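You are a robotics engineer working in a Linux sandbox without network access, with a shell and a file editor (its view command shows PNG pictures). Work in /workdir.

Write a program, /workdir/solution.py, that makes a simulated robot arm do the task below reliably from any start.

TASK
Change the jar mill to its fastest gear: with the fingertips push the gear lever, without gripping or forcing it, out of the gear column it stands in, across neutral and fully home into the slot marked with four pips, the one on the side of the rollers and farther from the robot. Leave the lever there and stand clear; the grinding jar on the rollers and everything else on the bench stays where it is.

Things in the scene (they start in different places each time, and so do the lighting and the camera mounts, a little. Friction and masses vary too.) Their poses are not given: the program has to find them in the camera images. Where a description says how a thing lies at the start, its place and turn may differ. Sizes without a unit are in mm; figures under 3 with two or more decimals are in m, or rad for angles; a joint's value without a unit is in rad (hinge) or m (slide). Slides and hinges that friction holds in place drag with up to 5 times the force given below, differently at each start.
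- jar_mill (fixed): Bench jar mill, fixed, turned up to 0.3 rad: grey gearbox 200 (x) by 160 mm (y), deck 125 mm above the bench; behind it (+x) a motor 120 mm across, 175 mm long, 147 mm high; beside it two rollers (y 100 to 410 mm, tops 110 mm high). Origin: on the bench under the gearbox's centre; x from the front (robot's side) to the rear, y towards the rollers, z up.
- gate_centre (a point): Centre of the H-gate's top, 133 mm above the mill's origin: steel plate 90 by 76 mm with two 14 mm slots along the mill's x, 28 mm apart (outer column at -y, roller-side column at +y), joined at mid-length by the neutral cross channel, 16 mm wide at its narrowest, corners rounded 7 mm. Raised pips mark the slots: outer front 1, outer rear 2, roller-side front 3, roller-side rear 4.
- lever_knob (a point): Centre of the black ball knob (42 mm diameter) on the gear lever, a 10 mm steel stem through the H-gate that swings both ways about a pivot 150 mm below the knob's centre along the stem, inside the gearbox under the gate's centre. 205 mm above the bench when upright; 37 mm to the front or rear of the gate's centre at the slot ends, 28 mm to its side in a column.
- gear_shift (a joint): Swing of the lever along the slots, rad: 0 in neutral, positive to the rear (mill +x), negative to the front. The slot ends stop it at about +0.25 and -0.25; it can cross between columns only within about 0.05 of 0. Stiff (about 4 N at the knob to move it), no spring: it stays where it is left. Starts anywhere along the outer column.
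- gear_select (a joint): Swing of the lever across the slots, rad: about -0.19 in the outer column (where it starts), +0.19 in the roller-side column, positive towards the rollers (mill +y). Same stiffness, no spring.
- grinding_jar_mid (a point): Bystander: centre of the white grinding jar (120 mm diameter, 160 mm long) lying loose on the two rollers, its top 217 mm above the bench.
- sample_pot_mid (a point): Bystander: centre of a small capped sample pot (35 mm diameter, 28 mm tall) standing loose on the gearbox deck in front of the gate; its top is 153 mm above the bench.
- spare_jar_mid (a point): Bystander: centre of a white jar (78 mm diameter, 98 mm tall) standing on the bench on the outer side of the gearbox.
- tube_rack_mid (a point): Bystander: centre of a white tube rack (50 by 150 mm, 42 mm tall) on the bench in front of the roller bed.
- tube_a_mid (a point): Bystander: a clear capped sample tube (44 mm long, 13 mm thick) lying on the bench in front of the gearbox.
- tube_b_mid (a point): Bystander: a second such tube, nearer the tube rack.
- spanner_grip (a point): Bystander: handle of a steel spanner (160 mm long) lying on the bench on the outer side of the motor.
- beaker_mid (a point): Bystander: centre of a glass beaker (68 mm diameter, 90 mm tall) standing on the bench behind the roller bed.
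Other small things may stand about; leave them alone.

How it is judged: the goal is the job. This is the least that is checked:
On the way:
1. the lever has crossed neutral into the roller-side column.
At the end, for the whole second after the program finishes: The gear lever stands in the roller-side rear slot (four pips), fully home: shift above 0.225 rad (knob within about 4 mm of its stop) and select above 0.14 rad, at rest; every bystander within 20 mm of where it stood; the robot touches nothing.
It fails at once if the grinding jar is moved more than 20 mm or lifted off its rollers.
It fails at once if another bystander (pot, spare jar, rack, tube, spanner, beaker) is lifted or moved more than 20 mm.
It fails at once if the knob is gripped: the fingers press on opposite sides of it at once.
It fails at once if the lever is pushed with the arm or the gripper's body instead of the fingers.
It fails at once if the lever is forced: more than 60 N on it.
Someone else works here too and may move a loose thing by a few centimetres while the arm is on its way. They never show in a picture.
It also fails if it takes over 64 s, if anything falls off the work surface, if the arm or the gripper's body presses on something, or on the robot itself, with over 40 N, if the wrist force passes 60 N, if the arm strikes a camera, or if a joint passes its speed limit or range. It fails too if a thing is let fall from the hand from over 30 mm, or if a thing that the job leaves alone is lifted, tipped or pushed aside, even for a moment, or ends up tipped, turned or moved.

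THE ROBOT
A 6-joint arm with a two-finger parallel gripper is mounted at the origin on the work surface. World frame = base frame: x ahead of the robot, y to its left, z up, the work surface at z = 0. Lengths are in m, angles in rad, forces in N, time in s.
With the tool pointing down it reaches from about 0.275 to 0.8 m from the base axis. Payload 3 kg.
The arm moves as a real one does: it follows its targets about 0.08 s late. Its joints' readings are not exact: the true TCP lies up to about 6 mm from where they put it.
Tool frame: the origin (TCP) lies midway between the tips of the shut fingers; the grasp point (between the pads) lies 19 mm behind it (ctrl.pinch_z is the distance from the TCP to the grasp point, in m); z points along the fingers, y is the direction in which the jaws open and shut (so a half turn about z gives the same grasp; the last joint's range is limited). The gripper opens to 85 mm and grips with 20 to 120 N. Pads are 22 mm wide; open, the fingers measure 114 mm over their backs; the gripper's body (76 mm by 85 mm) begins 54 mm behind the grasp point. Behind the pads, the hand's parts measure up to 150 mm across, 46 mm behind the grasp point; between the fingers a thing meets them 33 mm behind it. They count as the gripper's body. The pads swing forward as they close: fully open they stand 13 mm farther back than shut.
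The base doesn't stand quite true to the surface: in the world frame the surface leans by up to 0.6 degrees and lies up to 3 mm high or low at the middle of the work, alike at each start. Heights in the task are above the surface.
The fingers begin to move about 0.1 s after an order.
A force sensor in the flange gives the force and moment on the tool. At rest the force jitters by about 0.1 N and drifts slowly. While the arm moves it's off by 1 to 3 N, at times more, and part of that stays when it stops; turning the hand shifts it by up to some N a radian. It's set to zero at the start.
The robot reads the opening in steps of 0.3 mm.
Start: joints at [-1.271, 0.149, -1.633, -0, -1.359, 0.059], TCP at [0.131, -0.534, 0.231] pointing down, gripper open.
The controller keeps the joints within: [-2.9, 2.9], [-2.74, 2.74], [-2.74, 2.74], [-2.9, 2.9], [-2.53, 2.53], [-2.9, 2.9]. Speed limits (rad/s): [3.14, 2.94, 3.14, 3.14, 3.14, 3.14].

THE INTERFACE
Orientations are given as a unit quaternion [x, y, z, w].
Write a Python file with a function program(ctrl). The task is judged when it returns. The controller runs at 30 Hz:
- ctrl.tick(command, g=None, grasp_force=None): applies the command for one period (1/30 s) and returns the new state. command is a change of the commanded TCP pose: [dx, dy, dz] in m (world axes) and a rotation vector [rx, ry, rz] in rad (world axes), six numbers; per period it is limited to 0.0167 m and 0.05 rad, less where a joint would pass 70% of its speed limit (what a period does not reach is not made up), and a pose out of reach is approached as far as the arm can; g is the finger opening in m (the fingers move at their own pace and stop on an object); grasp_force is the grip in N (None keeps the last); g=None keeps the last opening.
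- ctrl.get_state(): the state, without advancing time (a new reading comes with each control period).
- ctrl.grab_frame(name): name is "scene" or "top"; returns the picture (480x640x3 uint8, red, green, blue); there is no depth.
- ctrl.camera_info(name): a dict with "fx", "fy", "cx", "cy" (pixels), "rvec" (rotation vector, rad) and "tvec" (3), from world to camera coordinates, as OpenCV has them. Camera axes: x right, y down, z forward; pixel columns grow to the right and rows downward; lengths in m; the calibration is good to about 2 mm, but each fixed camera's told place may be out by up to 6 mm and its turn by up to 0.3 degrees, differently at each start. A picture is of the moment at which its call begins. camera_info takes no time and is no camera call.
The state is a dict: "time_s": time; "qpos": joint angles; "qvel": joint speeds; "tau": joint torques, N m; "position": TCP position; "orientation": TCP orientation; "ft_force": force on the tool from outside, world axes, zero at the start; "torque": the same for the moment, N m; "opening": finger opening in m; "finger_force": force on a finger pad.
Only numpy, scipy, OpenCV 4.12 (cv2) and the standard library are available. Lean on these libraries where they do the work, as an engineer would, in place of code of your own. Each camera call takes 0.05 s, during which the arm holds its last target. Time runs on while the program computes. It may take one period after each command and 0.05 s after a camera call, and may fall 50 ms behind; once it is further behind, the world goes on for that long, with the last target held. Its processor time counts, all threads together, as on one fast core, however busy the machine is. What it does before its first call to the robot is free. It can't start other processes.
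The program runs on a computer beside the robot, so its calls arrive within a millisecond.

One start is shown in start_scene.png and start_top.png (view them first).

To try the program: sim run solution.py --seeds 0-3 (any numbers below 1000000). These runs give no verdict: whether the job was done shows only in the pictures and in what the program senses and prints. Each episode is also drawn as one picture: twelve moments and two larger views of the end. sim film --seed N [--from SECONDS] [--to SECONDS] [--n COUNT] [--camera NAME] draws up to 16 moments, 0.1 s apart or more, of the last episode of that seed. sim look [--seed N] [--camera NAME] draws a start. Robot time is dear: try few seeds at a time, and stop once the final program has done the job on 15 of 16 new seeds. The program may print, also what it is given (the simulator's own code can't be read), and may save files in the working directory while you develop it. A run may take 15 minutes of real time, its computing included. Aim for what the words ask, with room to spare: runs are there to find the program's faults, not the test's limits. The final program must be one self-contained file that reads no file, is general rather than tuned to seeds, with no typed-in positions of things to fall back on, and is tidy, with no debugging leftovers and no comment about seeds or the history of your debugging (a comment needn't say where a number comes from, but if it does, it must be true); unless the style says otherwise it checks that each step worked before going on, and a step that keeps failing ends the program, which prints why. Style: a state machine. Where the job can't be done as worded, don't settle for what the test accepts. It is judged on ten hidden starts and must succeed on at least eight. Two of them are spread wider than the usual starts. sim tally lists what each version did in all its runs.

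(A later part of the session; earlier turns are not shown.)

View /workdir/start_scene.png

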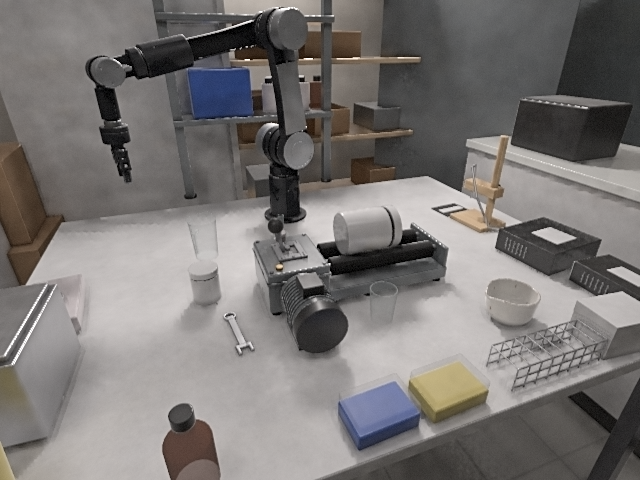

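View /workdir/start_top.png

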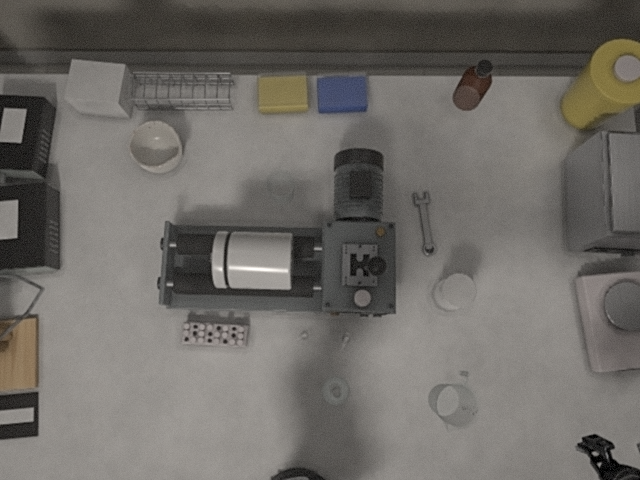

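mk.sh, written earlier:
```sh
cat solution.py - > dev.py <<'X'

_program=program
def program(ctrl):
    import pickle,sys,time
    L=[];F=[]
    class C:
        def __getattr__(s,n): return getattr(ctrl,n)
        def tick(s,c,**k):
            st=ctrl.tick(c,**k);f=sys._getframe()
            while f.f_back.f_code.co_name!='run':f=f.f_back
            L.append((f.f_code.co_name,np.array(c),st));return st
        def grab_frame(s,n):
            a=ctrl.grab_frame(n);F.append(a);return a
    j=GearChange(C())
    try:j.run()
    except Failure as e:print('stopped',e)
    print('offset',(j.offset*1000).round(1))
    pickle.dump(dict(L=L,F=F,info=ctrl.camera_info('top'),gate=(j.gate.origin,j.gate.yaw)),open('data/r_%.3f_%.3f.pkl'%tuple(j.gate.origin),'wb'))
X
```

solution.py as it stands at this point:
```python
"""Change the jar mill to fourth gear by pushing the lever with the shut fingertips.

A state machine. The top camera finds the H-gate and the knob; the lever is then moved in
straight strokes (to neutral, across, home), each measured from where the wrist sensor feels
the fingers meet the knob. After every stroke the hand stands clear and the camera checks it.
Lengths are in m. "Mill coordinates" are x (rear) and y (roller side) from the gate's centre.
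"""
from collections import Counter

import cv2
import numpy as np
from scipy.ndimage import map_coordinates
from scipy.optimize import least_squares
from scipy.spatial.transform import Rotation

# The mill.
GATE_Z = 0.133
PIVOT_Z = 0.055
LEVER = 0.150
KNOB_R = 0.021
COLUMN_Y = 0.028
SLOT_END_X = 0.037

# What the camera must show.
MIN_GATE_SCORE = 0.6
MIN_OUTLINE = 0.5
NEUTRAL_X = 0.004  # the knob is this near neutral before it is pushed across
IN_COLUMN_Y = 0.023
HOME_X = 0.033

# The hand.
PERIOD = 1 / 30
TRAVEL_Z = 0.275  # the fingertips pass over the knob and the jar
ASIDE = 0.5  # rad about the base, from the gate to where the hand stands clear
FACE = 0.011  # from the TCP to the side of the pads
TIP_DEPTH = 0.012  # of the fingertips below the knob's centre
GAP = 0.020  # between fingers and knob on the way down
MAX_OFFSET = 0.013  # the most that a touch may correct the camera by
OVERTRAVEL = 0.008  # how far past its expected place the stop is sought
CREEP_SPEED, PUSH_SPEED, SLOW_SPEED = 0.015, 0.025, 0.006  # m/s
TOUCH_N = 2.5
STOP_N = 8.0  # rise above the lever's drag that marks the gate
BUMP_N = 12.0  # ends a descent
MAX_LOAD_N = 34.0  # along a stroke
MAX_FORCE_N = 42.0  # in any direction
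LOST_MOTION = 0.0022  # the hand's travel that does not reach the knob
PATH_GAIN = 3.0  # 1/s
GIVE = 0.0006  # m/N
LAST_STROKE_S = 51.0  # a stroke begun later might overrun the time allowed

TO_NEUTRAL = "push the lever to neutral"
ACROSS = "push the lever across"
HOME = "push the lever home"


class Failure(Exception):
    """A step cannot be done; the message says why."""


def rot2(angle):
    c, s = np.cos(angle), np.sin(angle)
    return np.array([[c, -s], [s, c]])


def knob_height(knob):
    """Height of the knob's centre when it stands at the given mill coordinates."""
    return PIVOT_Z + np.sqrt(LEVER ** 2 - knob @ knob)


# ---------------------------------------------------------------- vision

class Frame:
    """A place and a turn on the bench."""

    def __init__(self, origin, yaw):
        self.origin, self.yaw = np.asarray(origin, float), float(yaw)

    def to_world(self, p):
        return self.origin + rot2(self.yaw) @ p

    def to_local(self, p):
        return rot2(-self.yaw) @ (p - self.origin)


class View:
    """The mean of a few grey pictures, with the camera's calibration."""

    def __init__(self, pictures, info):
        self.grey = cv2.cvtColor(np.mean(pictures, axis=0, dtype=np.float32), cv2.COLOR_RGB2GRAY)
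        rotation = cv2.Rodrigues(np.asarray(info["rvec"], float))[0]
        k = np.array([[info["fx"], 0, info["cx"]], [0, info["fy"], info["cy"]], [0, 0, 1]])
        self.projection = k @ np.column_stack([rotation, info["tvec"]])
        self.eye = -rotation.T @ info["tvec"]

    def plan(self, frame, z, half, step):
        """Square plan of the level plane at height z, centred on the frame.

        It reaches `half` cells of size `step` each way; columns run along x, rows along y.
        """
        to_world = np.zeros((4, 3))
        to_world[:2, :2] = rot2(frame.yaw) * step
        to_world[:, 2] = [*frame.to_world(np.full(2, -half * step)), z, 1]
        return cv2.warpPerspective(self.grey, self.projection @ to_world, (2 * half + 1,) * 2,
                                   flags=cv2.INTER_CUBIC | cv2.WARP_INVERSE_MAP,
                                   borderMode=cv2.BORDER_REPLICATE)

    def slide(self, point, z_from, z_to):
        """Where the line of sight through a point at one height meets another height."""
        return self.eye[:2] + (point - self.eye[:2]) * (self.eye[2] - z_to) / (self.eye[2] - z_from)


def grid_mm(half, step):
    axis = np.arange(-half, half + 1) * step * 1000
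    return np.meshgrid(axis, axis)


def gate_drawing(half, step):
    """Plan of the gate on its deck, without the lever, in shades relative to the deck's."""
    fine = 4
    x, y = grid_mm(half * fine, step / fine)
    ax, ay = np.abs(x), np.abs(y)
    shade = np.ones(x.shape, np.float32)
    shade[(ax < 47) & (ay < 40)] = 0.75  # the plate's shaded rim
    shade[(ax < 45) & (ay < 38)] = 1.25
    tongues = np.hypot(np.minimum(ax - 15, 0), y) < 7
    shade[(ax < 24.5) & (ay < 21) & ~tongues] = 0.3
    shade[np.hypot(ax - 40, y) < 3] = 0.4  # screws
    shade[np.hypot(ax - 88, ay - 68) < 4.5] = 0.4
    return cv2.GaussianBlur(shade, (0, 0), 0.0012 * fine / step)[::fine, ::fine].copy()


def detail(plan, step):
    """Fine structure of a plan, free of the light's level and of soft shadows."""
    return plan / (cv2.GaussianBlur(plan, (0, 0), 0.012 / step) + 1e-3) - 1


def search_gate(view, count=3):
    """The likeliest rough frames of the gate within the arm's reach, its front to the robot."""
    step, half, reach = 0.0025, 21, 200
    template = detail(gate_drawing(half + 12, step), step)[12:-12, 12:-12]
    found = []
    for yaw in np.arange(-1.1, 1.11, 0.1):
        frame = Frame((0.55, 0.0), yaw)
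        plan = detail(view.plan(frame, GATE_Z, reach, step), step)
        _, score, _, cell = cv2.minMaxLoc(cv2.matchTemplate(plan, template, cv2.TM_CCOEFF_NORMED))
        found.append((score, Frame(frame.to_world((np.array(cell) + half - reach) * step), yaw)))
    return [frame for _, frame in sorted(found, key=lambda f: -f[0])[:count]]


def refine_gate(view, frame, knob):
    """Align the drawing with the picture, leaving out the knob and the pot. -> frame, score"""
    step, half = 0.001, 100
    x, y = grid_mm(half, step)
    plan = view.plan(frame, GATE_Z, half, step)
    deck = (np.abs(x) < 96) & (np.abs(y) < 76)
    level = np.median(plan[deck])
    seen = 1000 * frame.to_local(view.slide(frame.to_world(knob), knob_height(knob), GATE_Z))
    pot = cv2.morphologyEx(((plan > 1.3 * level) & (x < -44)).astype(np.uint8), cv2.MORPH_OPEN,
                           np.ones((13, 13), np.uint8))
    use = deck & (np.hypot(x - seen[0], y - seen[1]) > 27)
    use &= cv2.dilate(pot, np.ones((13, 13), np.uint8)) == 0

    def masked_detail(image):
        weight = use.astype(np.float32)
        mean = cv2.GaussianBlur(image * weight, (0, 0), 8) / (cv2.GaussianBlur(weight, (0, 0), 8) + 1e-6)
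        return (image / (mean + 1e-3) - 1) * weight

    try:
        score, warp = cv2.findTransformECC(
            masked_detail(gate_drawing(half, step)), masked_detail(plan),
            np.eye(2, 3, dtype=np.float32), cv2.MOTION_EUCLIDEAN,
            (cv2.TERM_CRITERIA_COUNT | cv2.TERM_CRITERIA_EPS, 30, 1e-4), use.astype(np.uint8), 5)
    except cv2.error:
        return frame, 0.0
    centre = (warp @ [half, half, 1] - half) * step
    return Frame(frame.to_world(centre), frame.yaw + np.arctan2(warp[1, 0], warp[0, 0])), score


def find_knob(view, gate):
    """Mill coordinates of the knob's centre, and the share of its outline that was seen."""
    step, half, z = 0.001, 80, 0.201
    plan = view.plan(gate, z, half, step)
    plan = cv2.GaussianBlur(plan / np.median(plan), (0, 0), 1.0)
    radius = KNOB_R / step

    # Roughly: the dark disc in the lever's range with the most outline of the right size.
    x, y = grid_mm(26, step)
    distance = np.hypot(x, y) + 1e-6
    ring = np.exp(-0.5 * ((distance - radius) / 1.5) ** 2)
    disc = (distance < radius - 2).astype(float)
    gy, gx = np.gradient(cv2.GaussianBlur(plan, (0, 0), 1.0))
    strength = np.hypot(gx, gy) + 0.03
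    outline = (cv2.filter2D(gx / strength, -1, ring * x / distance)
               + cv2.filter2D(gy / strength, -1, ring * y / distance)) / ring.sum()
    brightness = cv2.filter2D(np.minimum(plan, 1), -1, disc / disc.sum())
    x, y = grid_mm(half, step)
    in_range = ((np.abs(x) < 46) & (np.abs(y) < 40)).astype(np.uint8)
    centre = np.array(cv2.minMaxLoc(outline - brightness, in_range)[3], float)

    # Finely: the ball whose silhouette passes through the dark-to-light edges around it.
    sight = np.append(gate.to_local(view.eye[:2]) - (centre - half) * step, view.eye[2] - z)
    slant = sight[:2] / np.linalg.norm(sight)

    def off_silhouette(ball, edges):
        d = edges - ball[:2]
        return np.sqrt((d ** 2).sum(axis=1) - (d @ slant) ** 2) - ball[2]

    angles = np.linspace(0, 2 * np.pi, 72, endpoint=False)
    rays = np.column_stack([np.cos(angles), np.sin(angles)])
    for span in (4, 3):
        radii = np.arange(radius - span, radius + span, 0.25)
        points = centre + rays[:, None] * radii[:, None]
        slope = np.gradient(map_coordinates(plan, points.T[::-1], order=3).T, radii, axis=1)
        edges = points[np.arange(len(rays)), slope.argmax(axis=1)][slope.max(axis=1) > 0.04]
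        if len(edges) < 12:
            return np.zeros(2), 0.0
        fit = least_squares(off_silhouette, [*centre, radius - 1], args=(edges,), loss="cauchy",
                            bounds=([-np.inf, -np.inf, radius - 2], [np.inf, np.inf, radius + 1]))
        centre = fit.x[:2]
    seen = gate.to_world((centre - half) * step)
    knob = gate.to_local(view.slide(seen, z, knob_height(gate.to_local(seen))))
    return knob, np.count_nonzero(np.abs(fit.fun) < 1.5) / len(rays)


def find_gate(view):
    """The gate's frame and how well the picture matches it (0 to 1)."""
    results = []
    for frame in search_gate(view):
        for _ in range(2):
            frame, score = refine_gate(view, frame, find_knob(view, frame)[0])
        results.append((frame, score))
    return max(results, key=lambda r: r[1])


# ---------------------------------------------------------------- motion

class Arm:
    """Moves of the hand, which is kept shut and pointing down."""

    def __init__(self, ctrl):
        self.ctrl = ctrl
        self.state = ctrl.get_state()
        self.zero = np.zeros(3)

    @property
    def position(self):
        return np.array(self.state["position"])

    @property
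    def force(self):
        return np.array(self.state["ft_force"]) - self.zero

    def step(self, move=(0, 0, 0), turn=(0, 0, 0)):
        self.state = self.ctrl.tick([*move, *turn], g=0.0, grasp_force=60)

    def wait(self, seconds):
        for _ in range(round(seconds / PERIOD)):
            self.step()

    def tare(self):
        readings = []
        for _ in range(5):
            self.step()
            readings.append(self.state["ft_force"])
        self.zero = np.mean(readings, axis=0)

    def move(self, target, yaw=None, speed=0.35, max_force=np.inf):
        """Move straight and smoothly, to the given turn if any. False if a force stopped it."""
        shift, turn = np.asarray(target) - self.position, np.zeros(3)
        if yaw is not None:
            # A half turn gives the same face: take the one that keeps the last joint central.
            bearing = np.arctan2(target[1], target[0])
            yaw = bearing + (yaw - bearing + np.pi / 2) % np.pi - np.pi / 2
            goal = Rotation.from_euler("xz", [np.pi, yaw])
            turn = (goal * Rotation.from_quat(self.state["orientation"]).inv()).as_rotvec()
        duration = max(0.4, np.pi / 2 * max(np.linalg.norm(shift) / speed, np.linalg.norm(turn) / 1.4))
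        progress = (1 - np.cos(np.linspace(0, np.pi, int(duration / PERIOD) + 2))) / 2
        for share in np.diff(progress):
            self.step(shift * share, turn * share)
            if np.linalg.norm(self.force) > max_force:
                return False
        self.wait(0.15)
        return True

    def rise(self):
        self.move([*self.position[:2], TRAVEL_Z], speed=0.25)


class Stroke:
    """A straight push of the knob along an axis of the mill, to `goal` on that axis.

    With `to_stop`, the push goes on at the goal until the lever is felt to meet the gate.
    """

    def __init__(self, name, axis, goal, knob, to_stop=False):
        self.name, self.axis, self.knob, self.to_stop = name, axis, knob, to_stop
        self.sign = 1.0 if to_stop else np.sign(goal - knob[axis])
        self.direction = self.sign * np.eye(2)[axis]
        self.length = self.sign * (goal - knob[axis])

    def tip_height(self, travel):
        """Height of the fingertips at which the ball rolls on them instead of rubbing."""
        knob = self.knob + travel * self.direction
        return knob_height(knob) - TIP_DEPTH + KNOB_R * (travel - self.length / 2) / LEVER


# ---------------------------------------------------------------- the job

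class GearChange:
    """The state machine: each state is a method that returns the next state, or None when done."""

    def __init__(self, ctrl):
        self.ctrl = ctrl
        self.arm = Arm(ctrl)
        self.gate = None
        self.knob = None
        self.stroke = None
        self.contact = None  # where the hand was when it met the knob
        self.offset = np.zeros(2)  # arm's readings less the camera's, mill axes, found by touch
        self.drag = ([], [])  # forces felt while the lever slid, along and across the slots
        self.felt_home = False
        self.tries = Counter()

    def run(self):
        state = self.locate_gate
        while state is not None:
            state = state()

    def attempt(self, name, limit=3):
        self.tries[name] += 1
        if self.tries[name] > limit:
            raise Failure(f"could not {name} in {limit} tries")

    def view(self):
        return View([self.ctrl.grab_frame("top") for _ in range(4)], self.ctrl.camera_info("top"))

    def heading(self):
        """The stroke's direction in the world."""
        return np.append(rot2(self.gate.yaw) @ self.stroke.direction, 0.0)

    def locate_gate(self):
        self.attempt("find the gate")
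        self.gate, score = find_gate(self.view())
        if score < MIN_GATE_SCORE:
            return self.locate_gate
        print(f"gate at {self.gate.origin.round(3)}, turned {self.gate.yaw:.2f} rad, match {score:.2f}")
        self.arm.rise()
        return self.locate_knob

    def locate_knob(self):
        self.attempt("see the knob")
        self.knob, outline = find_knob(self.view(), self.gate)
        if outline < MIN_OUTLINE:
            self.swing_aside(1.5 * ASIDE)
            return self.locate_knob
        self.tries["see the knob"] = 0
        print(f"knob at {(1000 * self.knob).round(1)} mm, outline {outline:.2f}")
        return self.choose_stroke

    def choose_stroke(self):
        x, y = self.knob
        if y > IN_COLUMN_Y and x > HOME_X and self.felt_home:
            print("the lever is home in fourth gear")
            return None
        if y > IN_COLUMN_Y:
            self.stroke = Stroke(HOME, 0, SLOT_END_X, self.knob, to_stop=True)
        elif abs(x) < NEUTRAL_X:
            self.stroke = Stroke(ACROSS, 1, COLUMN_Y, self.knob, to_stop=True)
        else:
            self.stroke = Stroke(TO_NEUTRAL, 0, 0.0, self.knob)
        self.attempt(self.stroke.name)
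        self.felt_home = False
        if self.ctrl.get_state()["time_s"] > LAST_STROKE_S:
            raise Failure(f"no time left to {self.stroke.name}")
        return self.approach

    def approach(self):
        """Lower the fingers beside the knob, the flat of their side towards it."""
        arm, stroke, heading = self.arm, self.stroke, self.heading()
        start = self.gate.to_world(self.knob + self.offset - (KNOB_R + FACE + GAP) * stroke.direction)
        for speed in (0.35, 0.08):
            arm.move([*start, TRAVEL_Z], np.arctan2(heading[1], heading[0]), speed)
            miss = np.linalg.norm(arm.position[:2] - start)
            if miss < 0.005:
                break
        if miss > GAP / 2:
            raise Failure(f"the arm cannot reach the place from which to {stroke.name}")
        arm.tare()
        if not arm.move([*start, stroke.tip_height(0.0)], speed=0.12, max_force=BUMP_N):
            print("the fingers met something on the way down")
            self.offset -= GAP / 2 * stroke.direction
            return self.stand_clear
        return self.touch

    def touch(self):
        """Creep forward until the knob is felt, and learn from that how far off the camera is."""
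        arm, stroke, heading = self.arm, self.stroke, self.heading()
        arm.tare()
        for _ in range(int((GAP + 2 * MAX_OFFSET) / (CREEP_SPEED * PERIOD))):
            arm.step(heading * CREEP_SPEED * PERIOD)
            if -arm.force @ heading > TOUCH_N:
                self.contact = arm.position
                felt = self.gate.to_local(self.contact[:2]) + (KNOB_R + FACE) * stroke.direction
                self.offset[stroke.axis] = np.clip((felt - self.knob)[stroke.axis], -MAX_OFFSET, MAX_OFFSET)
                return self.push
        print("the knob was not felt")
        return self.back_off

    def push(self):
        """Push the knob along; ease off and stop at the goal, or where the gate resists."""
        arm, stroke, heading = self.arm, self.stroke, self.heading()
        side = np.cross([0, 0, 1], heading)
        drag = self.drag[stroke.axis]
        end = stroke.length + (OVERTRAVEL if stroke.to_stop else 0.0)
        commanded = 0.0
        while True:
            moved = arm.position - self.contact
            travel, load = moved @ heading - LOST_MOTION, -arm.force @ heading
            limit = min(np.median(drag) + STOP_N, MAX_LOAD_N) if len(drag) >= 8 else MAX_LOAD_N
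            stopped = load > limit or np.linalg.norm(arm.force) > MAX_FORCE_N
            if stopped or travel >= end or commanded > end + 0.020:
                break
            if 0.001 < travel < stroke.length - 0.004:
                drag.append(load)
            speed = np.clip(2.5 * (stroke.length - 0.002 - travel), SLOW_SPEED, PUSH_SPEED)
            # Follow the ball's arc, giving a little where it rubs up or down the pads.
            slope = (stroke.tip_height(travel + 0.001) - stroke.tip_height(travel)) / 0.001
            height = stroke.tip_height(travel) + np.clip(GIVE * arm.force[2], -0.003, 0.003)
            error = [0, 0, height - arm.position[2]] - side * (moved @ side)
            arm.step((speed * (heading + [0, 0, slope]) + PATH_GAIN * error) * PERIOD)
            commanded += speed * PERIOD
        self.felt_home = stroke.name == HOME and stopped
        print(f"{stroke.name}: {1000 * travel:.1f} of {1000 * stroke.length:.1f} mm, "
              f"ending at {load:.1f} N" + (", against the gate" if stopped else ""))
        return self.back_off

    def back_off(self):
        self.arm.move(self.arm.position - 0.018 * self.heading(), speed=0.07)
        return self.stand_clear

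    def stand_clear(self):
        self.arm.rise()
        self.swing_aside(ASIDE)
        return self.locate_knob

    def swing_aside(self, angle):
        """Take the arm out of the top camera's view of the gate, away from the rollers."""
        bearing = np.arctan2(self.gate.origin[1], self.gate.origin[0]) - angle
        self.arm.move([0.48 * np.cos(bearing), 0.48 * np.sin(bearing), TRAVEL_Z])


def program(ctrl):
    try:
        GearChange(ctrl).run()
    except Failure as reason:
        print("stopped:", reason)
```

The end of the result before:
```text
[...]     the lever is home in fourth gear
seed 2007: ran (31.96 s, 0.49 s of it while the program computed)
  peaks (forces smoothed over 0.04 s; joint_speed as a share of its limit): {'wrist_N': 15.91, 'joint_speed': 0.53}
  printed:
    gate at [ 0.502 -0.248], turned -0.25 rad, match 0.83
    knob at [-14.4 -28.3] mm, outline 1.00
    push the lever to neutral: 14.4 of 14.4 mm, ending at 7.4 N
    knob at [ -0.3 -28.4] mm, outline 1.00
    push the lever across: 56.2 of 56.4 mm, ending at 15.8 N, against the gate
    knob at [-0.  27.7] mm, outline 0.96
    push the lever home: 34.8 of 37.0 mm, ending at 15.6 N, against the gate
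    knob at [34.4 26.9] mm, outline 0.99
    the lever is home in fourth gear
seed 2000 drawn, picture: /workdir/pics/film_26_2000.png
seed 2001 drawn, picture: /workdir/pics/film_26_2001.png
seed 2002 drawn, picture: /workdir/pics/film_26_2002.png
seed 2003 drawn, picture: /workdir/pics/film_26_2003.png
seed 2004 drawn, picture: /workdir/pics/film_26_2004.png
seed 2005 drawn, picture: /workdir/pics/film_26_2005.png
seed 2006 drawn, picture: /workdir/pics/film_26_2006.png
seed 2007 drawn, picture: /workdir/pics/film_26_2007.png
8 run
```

```bash
cd /workdir; cat > ae2.py <<'E'
import pickle,numpy as np,cv2
from solution import *
rows=[]
for ax,k in((1,np.array([0,.028])),(0,np.array([.035,.027]))):
    R,info,o,yaw=pickle.load(open('data/e%d.pkl'%ax,'rb'));g=Frame(o,yaw)
    V=[View([r[1]],info) for r in R];v=V[0];pr=lambda k,dz=0:(lambda p:p[:2]/p[2])(v.projection@[*g.to_world(k),knob_height(k)+dz,1])
    u,w=pr(k).round().astype(int);cr=lambda a:cv2.resize(a[w-40:w+35,u-32:u+25],None,fx=7,fy=7,interpolation=cv2.INTER_CUBIC)
    rows.append(np.hstack([cr(V[3].grey),cr(V[4].grey),cr(128+3*(V[3].grey-V[4].grey)),cr(128+3*(V[6].grey-V[4].grey))]))
    e=np.eye(2)[ax];c=pr(k-.032*e,.05);J=pr(k-.031*e,.05)-c;a,b=c.round().astype(int)
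    for i,j in((3,4),(5,6),(2,1)):
        W=np.eye(2,3,dtype='f4');W[:,2]=J*(R[j][3]-R[i][3])*1000
        _,W=cv2.findTransformECC(V[i].grey[b-16:b+8,a-22:a+22],V[j].grey[b-16:b+8,a-22:a+22],W,0,(3,80,1e-5),None,1)
        print(ax,'reported',(R[j][3]-R[i][3])*1000,'seen',W[0,2]/J[0],W[:,2],J)
cv2.imwrite('z.png',np.clip(np.vstack(rows),0,255))
E
python3 ae2.py
```

View /workdir/z.png

```text
1 reported -12.618673207803855 seen -11.413298119415428 [-3.8377376  0.5773763] [ 0.33625141 -0.12831468]
1 reported -12.381219987814356 seen -10.581952145656789 [-3.5581963   0.53672975] [ 0.33625141 -0.12831468]
1 reported -12.143757267073937 seen -10.936196355345206 [-3.6773114   0.38158947] [ 0.33625141 -0.12831468]
0 reported -9.67814684336298 seen -9.082460221882734 [-2.5074835 -1.6607502] [0.27607976 0.1330414 ]
0 reported -9.501289438532048 seen -9.186601767012391 [-2.5362349 -1.692019 ] [0.27607976 0.1330414 ]
0 reported -9.45623530935227 seen -9.151573861247464 [-2.5265644 -1.5928707] [0.27607976 0.1330414 ]
[ WARN:0@0.432] global loadsave.cpp:1063 imwrite_ Unsupported depth image for selected encoder is fallbacked to CV_8U.
```

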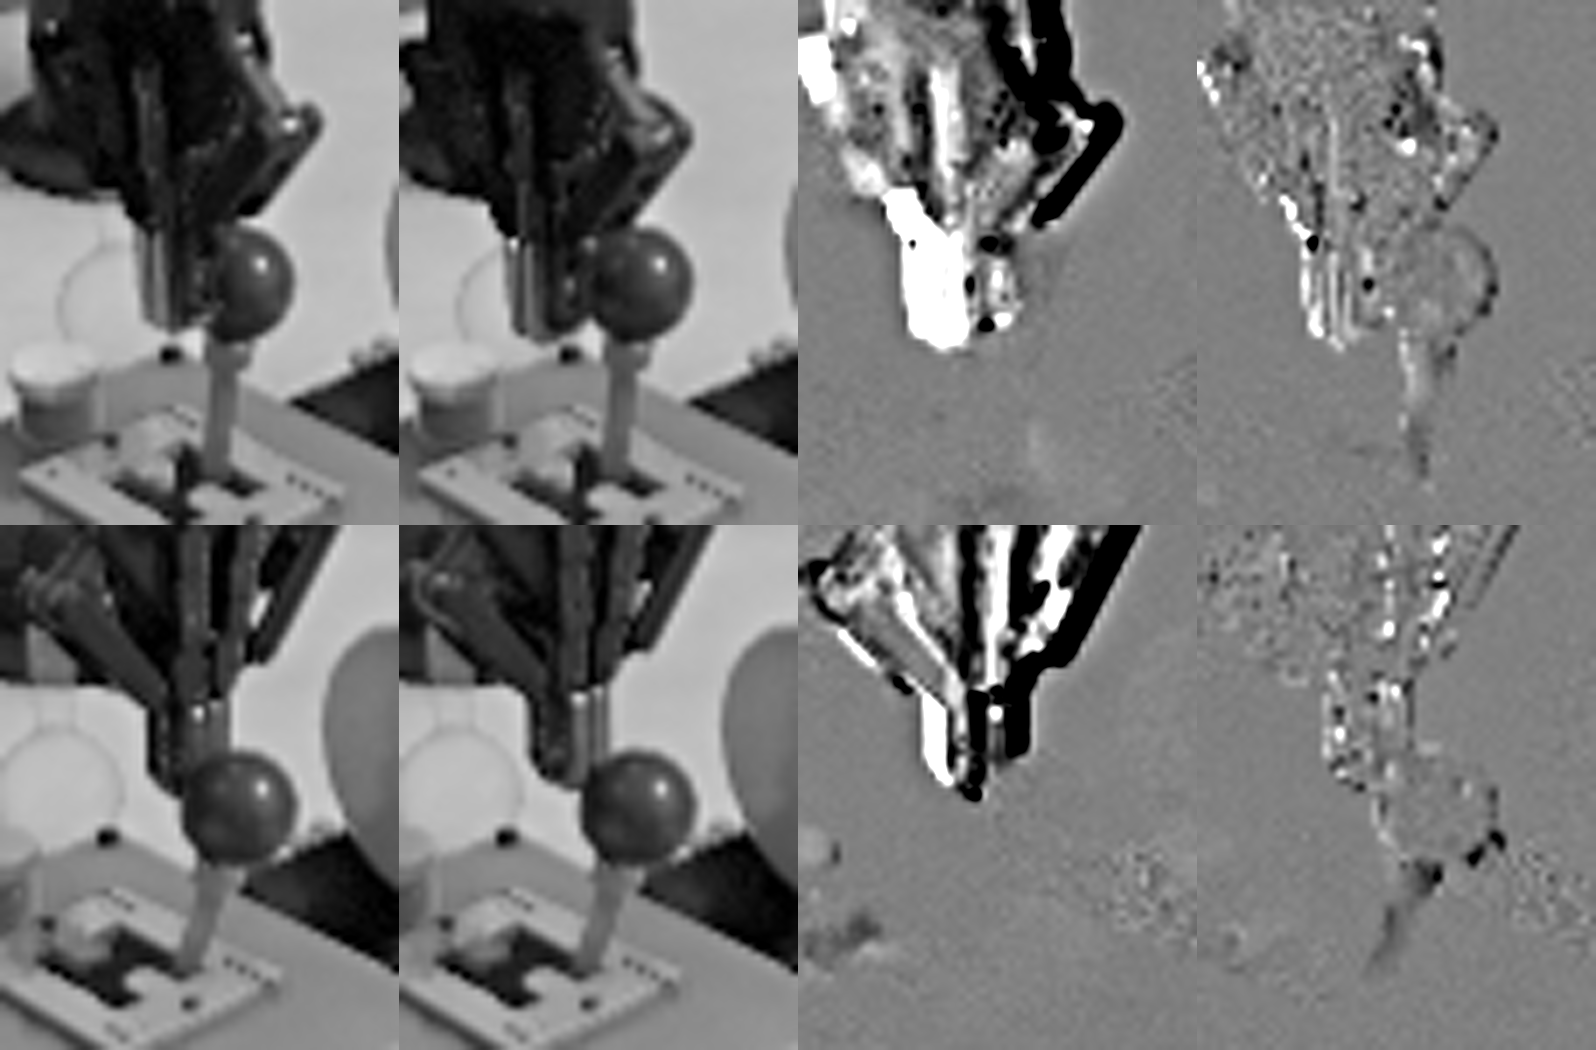

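```bash
cd /workdir; python3 - <<'E'
s=open('solution.py').read()
def rep(a,b):
    global s
    assert s.count(a)==1,a
    s=s.replace(a,b)
rep("HOME_X = 0.033\n","HOME_X = LEVER * np.sin(0.225)\n")
rep("BUMP_N = 12.0","SEAT_N = (13.0, 16.0, 19.0)  # the same for seating the lever in its slot, try by try\nBUMP_N = 12.0")
rep("OVERTRAVEL = 0.008","OVERTRAVEL = 0.008")
rep("        commanded = 0.0\n","        rise = SEAT_N[self.tries[HOME] - 1] if stroke.name == HOME else STOP_N\n        commanded = 0.0\n")
rep("np.median(drag) + STOP_N","np.median(drag) + rise")
rep("def attempt(self, name, limit=3):","def attempt(self, name):")
rep("> limit:\n            raise Failure(f\"could not {name} in {limit} tries\")","> MAX_TRIES:\n            raise Failure(f\"could not {name} in {MAX_TRIES} tries\")")
rep("LAST_STROKE_S = 51.0","\nMAX_TRIES = 3\nLAST_STROKE_S = 51.0")
rep('''        self.sign = 1.0 if to_stop else np.sign(goal - knob[axis])
        self.direction = self.sign * np.eye(2)[axis]
        self.length = self.sign * (goal - knob[axis])''','''        sign = np.sign(goal if to_stop else goal - knob[axis])
        self.direction = sign * np.eye(2)[axis]
        self.length = sign * (goal - knob[axis])''')
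rep('''                self.offset[stroke.axis] = np.clip((felt - self.knob)[stroke.axis], -MAX_OFFSET, MAX_OFFSET)
''','''                error = np.clip(felt - self.knob, -MAX_OFFSET, MAX_OFFSET)
                self.offset[stroke.axis] = error[stroke.axis]
''')
rep('"""Align the drawing with the picture, leaving out the knob and the pot. -> frame, score"""','"""The frame that aligns the drawing with the picture, knob and pot left out, and its score."""')
open('solution.py','w').write(s)
E
sim run solution.py --seeds 3000-3007 > a.log; grep -v drawn a.log
```

```text
seed 3000: ran (34.4 s, 0.5 s of it while the program computed)
  peaks (forces smoothed over 0.04 s; joint_speed as a share of its limit): {'wrist_N': 20.75, 'joint_speed': 0.59}
  printed:
    gate at [ 0.628 -0.08 ], turned -0.30 rad, match 0.83
    knob at [-15.7 -27.7] mm, outline 0.65
    push the lever to neutral: 15.7 of 15.7 mm, ending at 7.3 N
    knob at [  0.8 -29.5] mm, outline 0.86
    push the lever across: 57.6 of 57.5 mm, ending at 14.4 N, against the gate
    knob at [ 0.8 28.3] mm, outline 0.96
    push the lever home: 34.5 of 36.2 mm, ending at 20.4 N, against the gate
    knob at [35.  27.5] mm, outline 0.97
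    the lever is home in fourth gear
seed 3001: ran (33.27 s, 0.53 s of it while the program computed)
  peaks (forces smoothed over 0.04 s; joint_speed as a share of its limit): {'wrist_N': 20.2, 'joint_speed': 0.53}
  printed:
    gate at [ 0.464 -0.171], turned -0.16 rad, match 0.90
    knob at [-30.1 -27.1] mm, outline 0.89
    push the lever to neutral: 30.2 of 30.1 mm, ending at 7.2 N
    knob at [  0.  -27.8] mm, outline 0.86
    push the lever across: 56.0 of 55.8 mm, ending at 16.3 N, against the gate
    knob at [ 0.1 27.5] mm, outline 1.00
    push the lever home: 35.0 of 36.9 mm, ending at 20.4 N, against the gate
    knob at [34.1 26.6] mm, outline 1.00
    the lever is home in fourth gear
seed 3002: ran (34.89 s, 0.49 s of it while the program computed)
  peaks (forces smoothed over 0.04 s; joint_speed as a share of its limit): {'wrist_N': 20.31, 'joint_speed': 0.53}
  printed:
    gate at [ 0.562 -0.061], turned -0.22 rad, match 0.90
    knob at [-23.6 -27.3] mm, outline 0.90
    push the lever to neutral: 23.6 of 23.6 mm, ending at 7.4 N
    knob at [  0.1 -27.6] mm, outline 0.96
    push the lever across: 55.4 of 55.6 mm, ending at 13.4 N, against the gate
    knob at [ 0.1 28.1] mm, outline 0.86
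    push the lever home: 35.2 of 36.9 mm, ending at 20.4 N, against the gate
    knob at [35.1 27.3] mm, outline 0.96
    the lever is home in fourth gear
seed 3003: ran (34.56 s, 0.46 s of it while the program computed)
  peaks (forces smoothed over 0.04 s; joint_speed as a share of its limit): {'wrist_N': 18.96, 'joint_speed': 0.54}
  printed:
    gate at [ 0.649 -0.1  ], turned 0.31 rad, match 0.89
    knob at [-24.4 -28.1] mm, outline 0.88
    push the lever to neutral: 24.4 of 24.4 mm, ending at 5.2 N
    knob at [  1.2 -28.3] mm, outline 0.97
    push the lever across: 55.5 of 56.3 mm, ending at 16.2 N, against the gate
    knob at [ 1.1 27.7] mm, outline 0.96
    push the lever home: 33.8 of 35.9 mm, ending at 18.8 N, against the gate
    knob at [35.5 26.6] mm, outline 1.00
    the lever is home in fourth gear
seed 3004: ran (33.0 s, 0.5 s of it while the program computed)
  peaks (forces smoothed over 0.04 s; joint_speed as a share of its limit): {'wrist_N': 20.27, 'joint_speed': 0.53}
  printed:
    gate at [0.526 0.041], turned 0.36 rad, match 0.89
    knob at [-18.  -26.5] mm, outline 0.64
    push the lever to neutral: 18.2 of 18.0 mm, ending at 7.1 N
    knob at [  0.8 -29.4] mm, outline 0.85
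    push the lever across: 57.4 of 57.4 mm, ending at 16.9 N, against the gate
    knob at [ 0.8 27.8] mm, outline 0.86
    push the lever home: 33.3 of 36.2 mm, ending at 20.6 N, against the gate
    knob at [34.2 27.1] mm, outline 0.96
    the lever is home in fourth gear
seed 3005: ran (35.01 s, 0.47 s of it while the program computed)
  peaks (forces smoothed over 0.04 s; joint_speed as a share of its limit): {'wrist_N': 21.78, 'joint_speed': 0.53}
  printed:
    gate at [ 0.444 -0.045], turned 0.29 rad, match 0.85
    knob at [ 22.1 -26.5] mm, outline 0.94
    push the lever to neutral: 22.1 of 22.1 mm, ending at 7.4 N
    knob at [ -0.3 -26.9] mm, outline 0.69
    push the lever across: 55.6 of 54.9 mm, ending at 15.8 N, against the gate
    knob at [-0.5 28.1] mm, outline 0.71
    push the lever home: 34.7 of 37.5 mm, ending at 21.6 N, against the gate
    knob at [34.4 27.2] mm, outline 1.00
    the lever is home in fourth gear
seed 3006: ran (34.88 s, 0.42 s of it while the program computed)
  peaks (forces smoothed over 0.04 s; joint_speed as a share of its limit): {'wrist_N': 20.84, 'joint_speed': 0.53}
  printed:
    gate at [ 0.59 -0.11], turned -0.05 rad, match 0.87
    knob at [-28.3 -28. ] mm, outline 0.82
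    push the lever to neutral: 28.4 of 28.3 mm, ending at 7.4 N
    knob at [  0.3 -28.2] mm, outline 0.76
    push the lever across: 57.0 of 56.2 mm, ending at 15.9 N, against the gate
    knob at [ 0.8 28.1] mm, outline 0.89
    push the lever home: 35.2 of 36.2 mm, ending at 21.1 N, against the gate
    knob at [34.5 27.3] mm, outline 0.99
    the lever is home in fourth gear
seed 3007: ran (33.21 s, 0.44 s of it while the program computed)
  peaks (forces smoothed over 0.04 s; joint_speed as a share of its limit): {'wrist_N': 20.51, 'joint_speed': 0.53}
  printed:
    gate at [ 0.579 -0.046], turned -0.08 rad, match 0.90
    knob at [ -8.9 -28.2] mm, outline 0.94
    push the lever to neutral: 9.0 of 8.9 mm, ending at 7.3 N
    knob at [  0.4 -28.1] mm, outline 0.94
    push the lever across: 55.8 of 56.1 mm, ending at 15.8 N, against the gate
    knob at [ 0.5 27.5] mm, outline 0.90
    push the lever home: 34.8 of 36.5 mm, ending at 20.8 N, against the gate
    knob at [35.  26.8] mm, outline 1.00
    the lever is home in fourth gear
8 run
```

```bash
cd /workdir; sim run solution.py --seeds 3008-3015 > b.log; grep -v -e printed: b.log; sim tally
```

```text
seed 3008: ran (33.09 s, 0.46 s of it while the program computed)
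  peaks (forces smoothed over 0.04 s; joint_speed as a share of its limit): {'wrist_N': 20.43, 'joint_speed': 0.53}
    gate at [ 0.461 -0.09 ], turned -0.22 rad, match 0.87
    knob at [-30.9 -26.8] mm, outline 0.96
    push the lever to neutral: 31.0 of 30.9 mm, ending at 5.6 N
    knob at [  0.7 -27.2] mm, outline 0.81
    push the lever across: 56.0 of 55.2 mm, ending at 16.5 N, against the gate
    knob at [ 0.7 28.1] mm, outline 0.85
    push the lever home: 34.0 of 36.3 mm, ending at 20.2 N, against the gate
    knob at [35.1 27.2] mm, outline 1.00
    the lever is home in fourth gear
seed 3009: ran (33.26 s, 0.49 s of it while the program computed)
  peaks (forces smoothed over 0.04 s; joint_speed as a share of its limit): {'wrist_N': 20.53, 'joint_speed': 0.53}
    gate at [ 0.503 -0.163], turned -0.10 rad, match 0.83
    knob at [-15.2 -27.6] mm, outline 0.90
    push the lever to neutral: 15.2 of 15.2 mm, ending at 6.9 N
    knob at [  1.  -27.2] mm, outline 0.79
    push the lever across: 55.2 of 55.2 mm, ending at 15.5 N, against the gate
    knob at [ 0.9 28.1] mm, outline 0.94
    push the lever home: 34.2 of 36.1 mm, ending at 20.6 N, against the gate
    knob at [34.9 27.3] mm, outline 0.99
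    the lever is home in fourth gear
seed 3010: ran (24.96 s, 0.49 s of it while the program computed)
  peaks (forces smoothed over 0.04 s; joint_speed as a share of its limit): {'wrist_N': 20.55, 'joint_speed': 0.31}
    gate at [ 0.605 -0.168], turned -0.30 rad, match 0.86
    knob at [ -0.2 -29.4] mm, outline 0.83
    push the lever across: 56.3 of 57.4 mm, ending at 15.4 N, against the gate
    knob at [-0.1 27.6] mm, outline 1.00
    push the lever home: 36.1 of 37.1 mm, ending at 20.7 N, against the gate
    knob at [35.5 27. ] mm, outline 1.00
    the lever is home in fourth gear
seed 3011: ran (24.88 s, 0.48 s of it while the program computed)
  peaks (forces smoothed over 0.04 s; joint_speed as a share of its limit): {'wrist_N': 20.84, 'joint_speed': 0.29}
    gate at [ 0.502 -0.199], turned 0.13 rad, match 0.87
    knob at [ -1.  -29.9] mm, outline 0.86
    push the lever across: 58.1 of 57.9 mm, ending at 15.9 N, against the gate
    knob at [-0.5 28.2] mm, outline 0.89
    push the lever home: 35.9 of 37.5 mm, ending at 21.0 N, against the gate
    knob at [34.8 27.4] mm, outline 0.90
    the lever is home in fourth gear
seed 3012: ran (35.13 s, 0.43 s of it while the program computed)
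  peaks (forces smoothed over 0.04 s; joint_speed as a share of its limit): {'wrist_N': 19.99, 'joint_speed': 0.53}
    gate at [ 0.55 -0.13], turned -0.03 rad, match 0.92
    knob at [ 17.4 -28.4] mm, outline 0.97
    push the lever to neutral: 17.4 of 17.4 mm, ending at 7.0 N
    knob at [ -0.6 -28.8] mm, outline 0.90
    push the lever across: 56.0 of 56.8 mm, ending at 16.7 N, against the gate
    knob at [-0.5 27.6] mm, outline 1.00
    push the lever home: 35.6 of 37.5 mm, ending at 20.3 N, against the gate
    knob at [35.  26.8] mm, outline 0.97
    the lever is home in fourth gear
seed 3013: ran (35.93 s, 0.47 s of it while the program computed)
  peaks (forces smoothed over 0.04 s; joint_speed as a share of its limit): {'wrist_N': 20.4, 'joint_speed': 0.53}
    gate at [ 0.605 -0.116], turned 0.08 rad, match 0.88
    knob at [ 13.2 -29.5] mm, outline 0.96
    push the lever to neutral: 13.3 of 13.2 mm, ending at 7.1 N
    knob at [ -0.7 -29.7] mm, outline 0.85
    push the lever across: 56.9 of 57.7 mm, ending at 16.2 N, against the gate
    knob at [-0.3 28.1] mm, outline 0.93
    push the lever home: 34.8 of 37.3 mm, ending at 19.9 N, against the gate
    knob at [35. 27.] mm, outline 0.99
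    the lever is home in fourth gear
seed 3014: ran (34.07 s, 0.43 s of it while the program computed)
  peaks (forces smoothed over 0.04 s; joint_speed as a share of its limit): {'wrist_N': 21.26, 'joint_speed': 0.54}
    gate at [ 0.65  -0.135], turned 0.34 rad, match 0.89
    knob at [-21.5 -27.5] mm, outline 1.00
    push the lever to neutral: 21.6 of 21.5 mm, ending at 8.0 N
    knob at [  0.2 -27.5] mm, outline 0.96
    push the lever across: 55.4 of 55.5 mm, ending at 15.5 N, against the gate
    knob at [ 0.1 27.9] mm, outline 0.89
    push the lever home: 34.6 of 36.9 mm, ending at 21.1 N, against the gate
    knob at [34.2 26.9] mm, outline 0.94
    the lever is home in fourth gear
seed 3015: ran (34.33 s, 0.47 s of it while the program computed)
  peaks (forces smoothed over 0.04 s; joint_speed as a share of its limit): {'wrist_N': 20.27, 'joint_speed': 0.53}
    gate at [ 0.567 -0.141], turned -0.34 rad, match 0.91
    knob at [  6.3 -27.5] mm, outline 0.88
    push the lever to neutral: 6.3 of 6.3 mm, ending at 7.5 N
    knob at [ -0.1 -27.9] mm, outline 0.83
    push the lever across: 55.7 of 55.9 mm, ending at 15.6 N, against the gate
    knob at [-0.  27.3] mm, outline 0.85
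    push the lever home: 35.5 of 37.0 mm, ending at 20.3 N, against the gate
    knob at [34.8 26.9] mm, outline 0.99
    the lever is home in fourth gear
seed 3008 drawn, picture: /workdir/pics/film_42_3008.png
seed 3009 drawn, picture: /workdir/pics/film_42_3009.png
seed 3010 drawn, picture: /workdir/pics/film_42_3010.png
seed 3011 drawn, picture: /workdir/pics/film_42_3011.png
seed 3012 drawn, picture: /workdir/pics/film_42_3012.png
seed 3013 drawn, picture: /workdir/pics/film_42_3013.png
seed 3014 drawn, picture: /workdir/pics/film_42_3014.png
seed 3015 drawn, picture: /workdir/pics/film_42_3015.png
8 run
version 1, grab.py: 6 runs, on seeds 0-5; peak wrist force 0 N, highest fall 0 mm, largest shift of a thing to be left alone 0 mm
version 2, probe.py: 1 runs, on seeds 0; peak wrist force 1 N, highest fall 0 mm, largest shift of a thing to be left alone 0 mm
version 3, dev.py: 2 runs, on seeds 0-1; peak wrist force 17 N, highest fall 0 mm, largest shift of a thing to be left alone 0 mm
version 4, exp.py: 1 runs, on seeds 1; peak wrist force 28 N, highest fall 0 mm, largest shift of a thing to be left alone 0 mm
version 5, exp.py: 1 runs, on seeds 1; peak wrist force 16 N, highest fall 0 mm, largest shift of a thing to be left alone 0 mm
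version 6, dev.py: 5 runs, on seeds 2-5,103; peak wrist force 16 N, highest fall 0 mm, largest shift of a thing to be left alone 0 mm
version 7, exp.py: 1 runs, on seeds 3; peak wrist force 29 N, highest fall 0 mm, largest shift of a thing to be left alone 0 mm
version 8, exp.py: 1 runs, on seeds 3; peak wrist force 16 N, highest fall 0 mm, largest shift of a thing to be left alone 0 mm
version 9, solution.py: 8 runs, on seeds 2000-2007; peak wrist force 17 N, highest fall 0 mm, largest shift of a thing to be left alone 0 mm
version 10, solution.py as it stands: 16 runs, on seeds 3000-3015; peak wrist force 22 N, highest fall 0 mm, largest shift of a thing to be left alone 0 mm
```

View /workdir/pics/film_42_3014.png

```bash
cd /workdir; mkdir -p scratch; mv ae.py ae2.py an.py ct.py dev.py exp.py grab.py mot.py pl.py probe.py tv.py tv2.py v.py v2.py vis.py vis2.py mk.sh a.log b.log c.png grip.png z.png top.png scene.png data scratch/; ls; sed -n 15,60p solution.py
```

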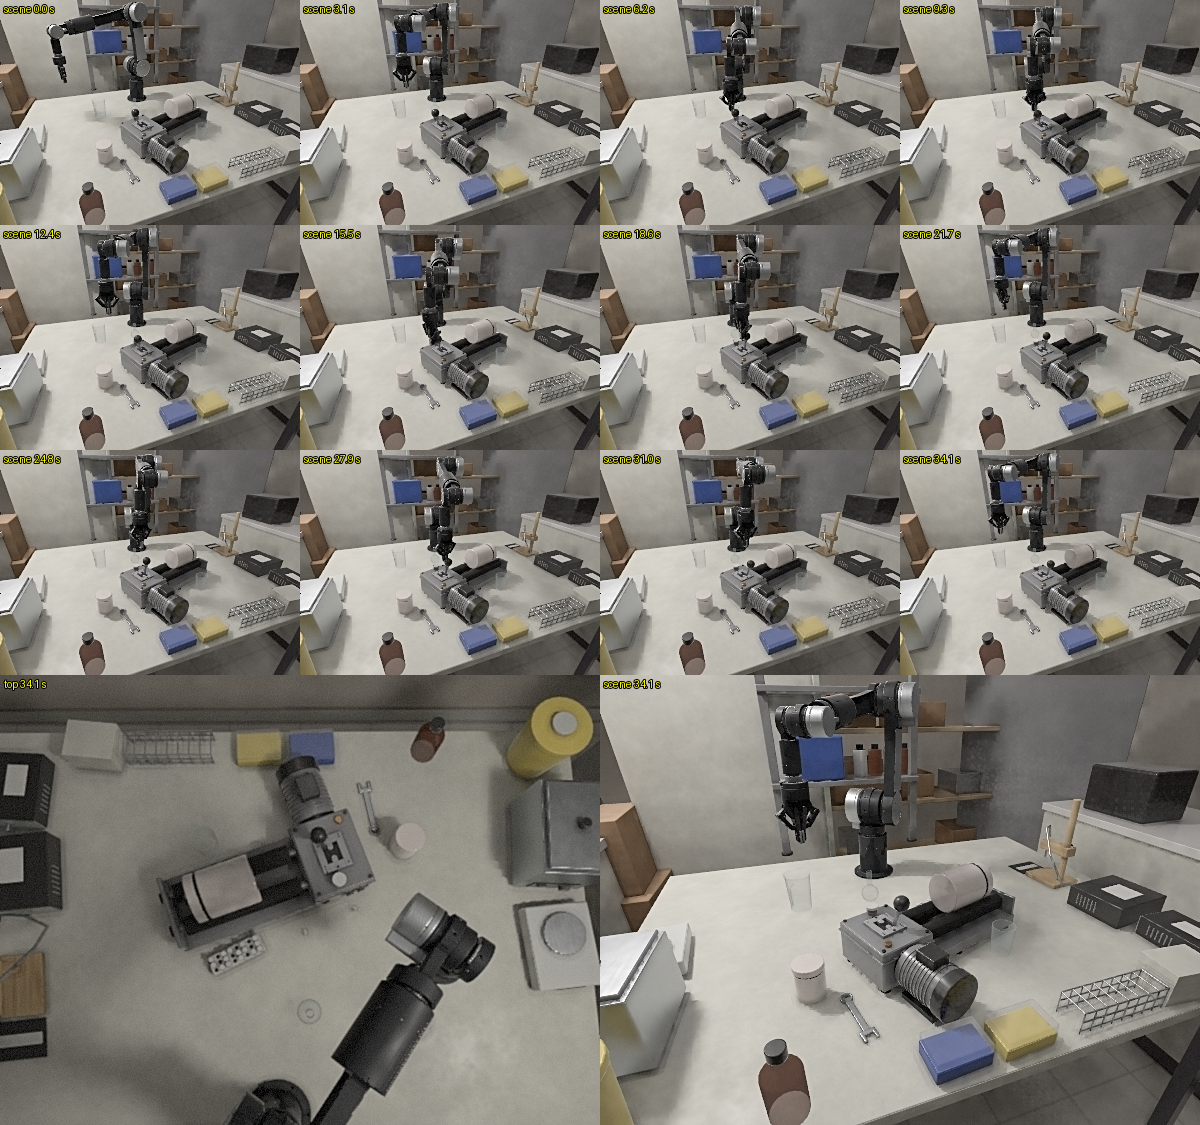

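```text
pics
scratch
solution.py
start_scene.png
start_top.png

# The mill.
GATE_Z = 0.133
PIVOT_Z = 0.055
LEVER = 0.150
KNOB_R = 0.021
COLUMN_Y = 0.028
SLOT_END_X = 0.037

# What the camera must show.
MIN_GATE_SCORE = 0.6
MIN_OUTLINE = 0.5
NEUTRAL_X = 0.004  # the knob is this near neutral before it is pushed across
IN_COLUMN_Y = 0.023
HOME_X = LEVER * np.sin(0.225)

# The hand.
PERIOD = 1 / 30
TRAVEL_Z = 0.275  # the fingertips pass over the knob and the jar
ASIDE = 0.5  # rad about the base, from the gate to where the hand stands clear
FACE = 0.011  # from the TCP to the side of the pads
TIP_DEPTH = 0.012  # of the fingertips below the knob's centre
GAP = 0.020  # between fingers and knob on the way down
MAX_OFFSET = 0.013  # the most that a touch may correct the camera by
OVERTRAVEL = 0.008  # how far past its expected place the stop is sought
CREEP_SPEED, PUSH_SPEED, SLOW_SPEED = 0.015, 0.025, 0.006  # m/s
TOUCH_N = 2.5
STOP_N = 8.0  # rise above the lever's drag that marks the gate
SEAT_N = (13.0, 16.0, 19.0)  # the same for seating the lever in its slot, try by try
BUMP_N = 12.0  # ends a descent
MAX_LOAD_N = 34.0  # along a stroke
MAX_FORCE_N = 42.0  # in any direction
LOST_MOTION = 0.0022  # the hand's travel that does not reach the knob
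PATH_GAIN = 3.0  # 1/s
GIVE = 0.0006  # m/N

MAX_TRIES = 3
LAST_STROKE_S = 51.0  # a stroke begun later might overrun the time allowed

TO_NEUTRAL = "push the lever to neutral"
ACROSS = "push the lever across"
HOME = "push the lever home"


class Failure(Exception):
    """A step cannot be done; the message says why."""
```

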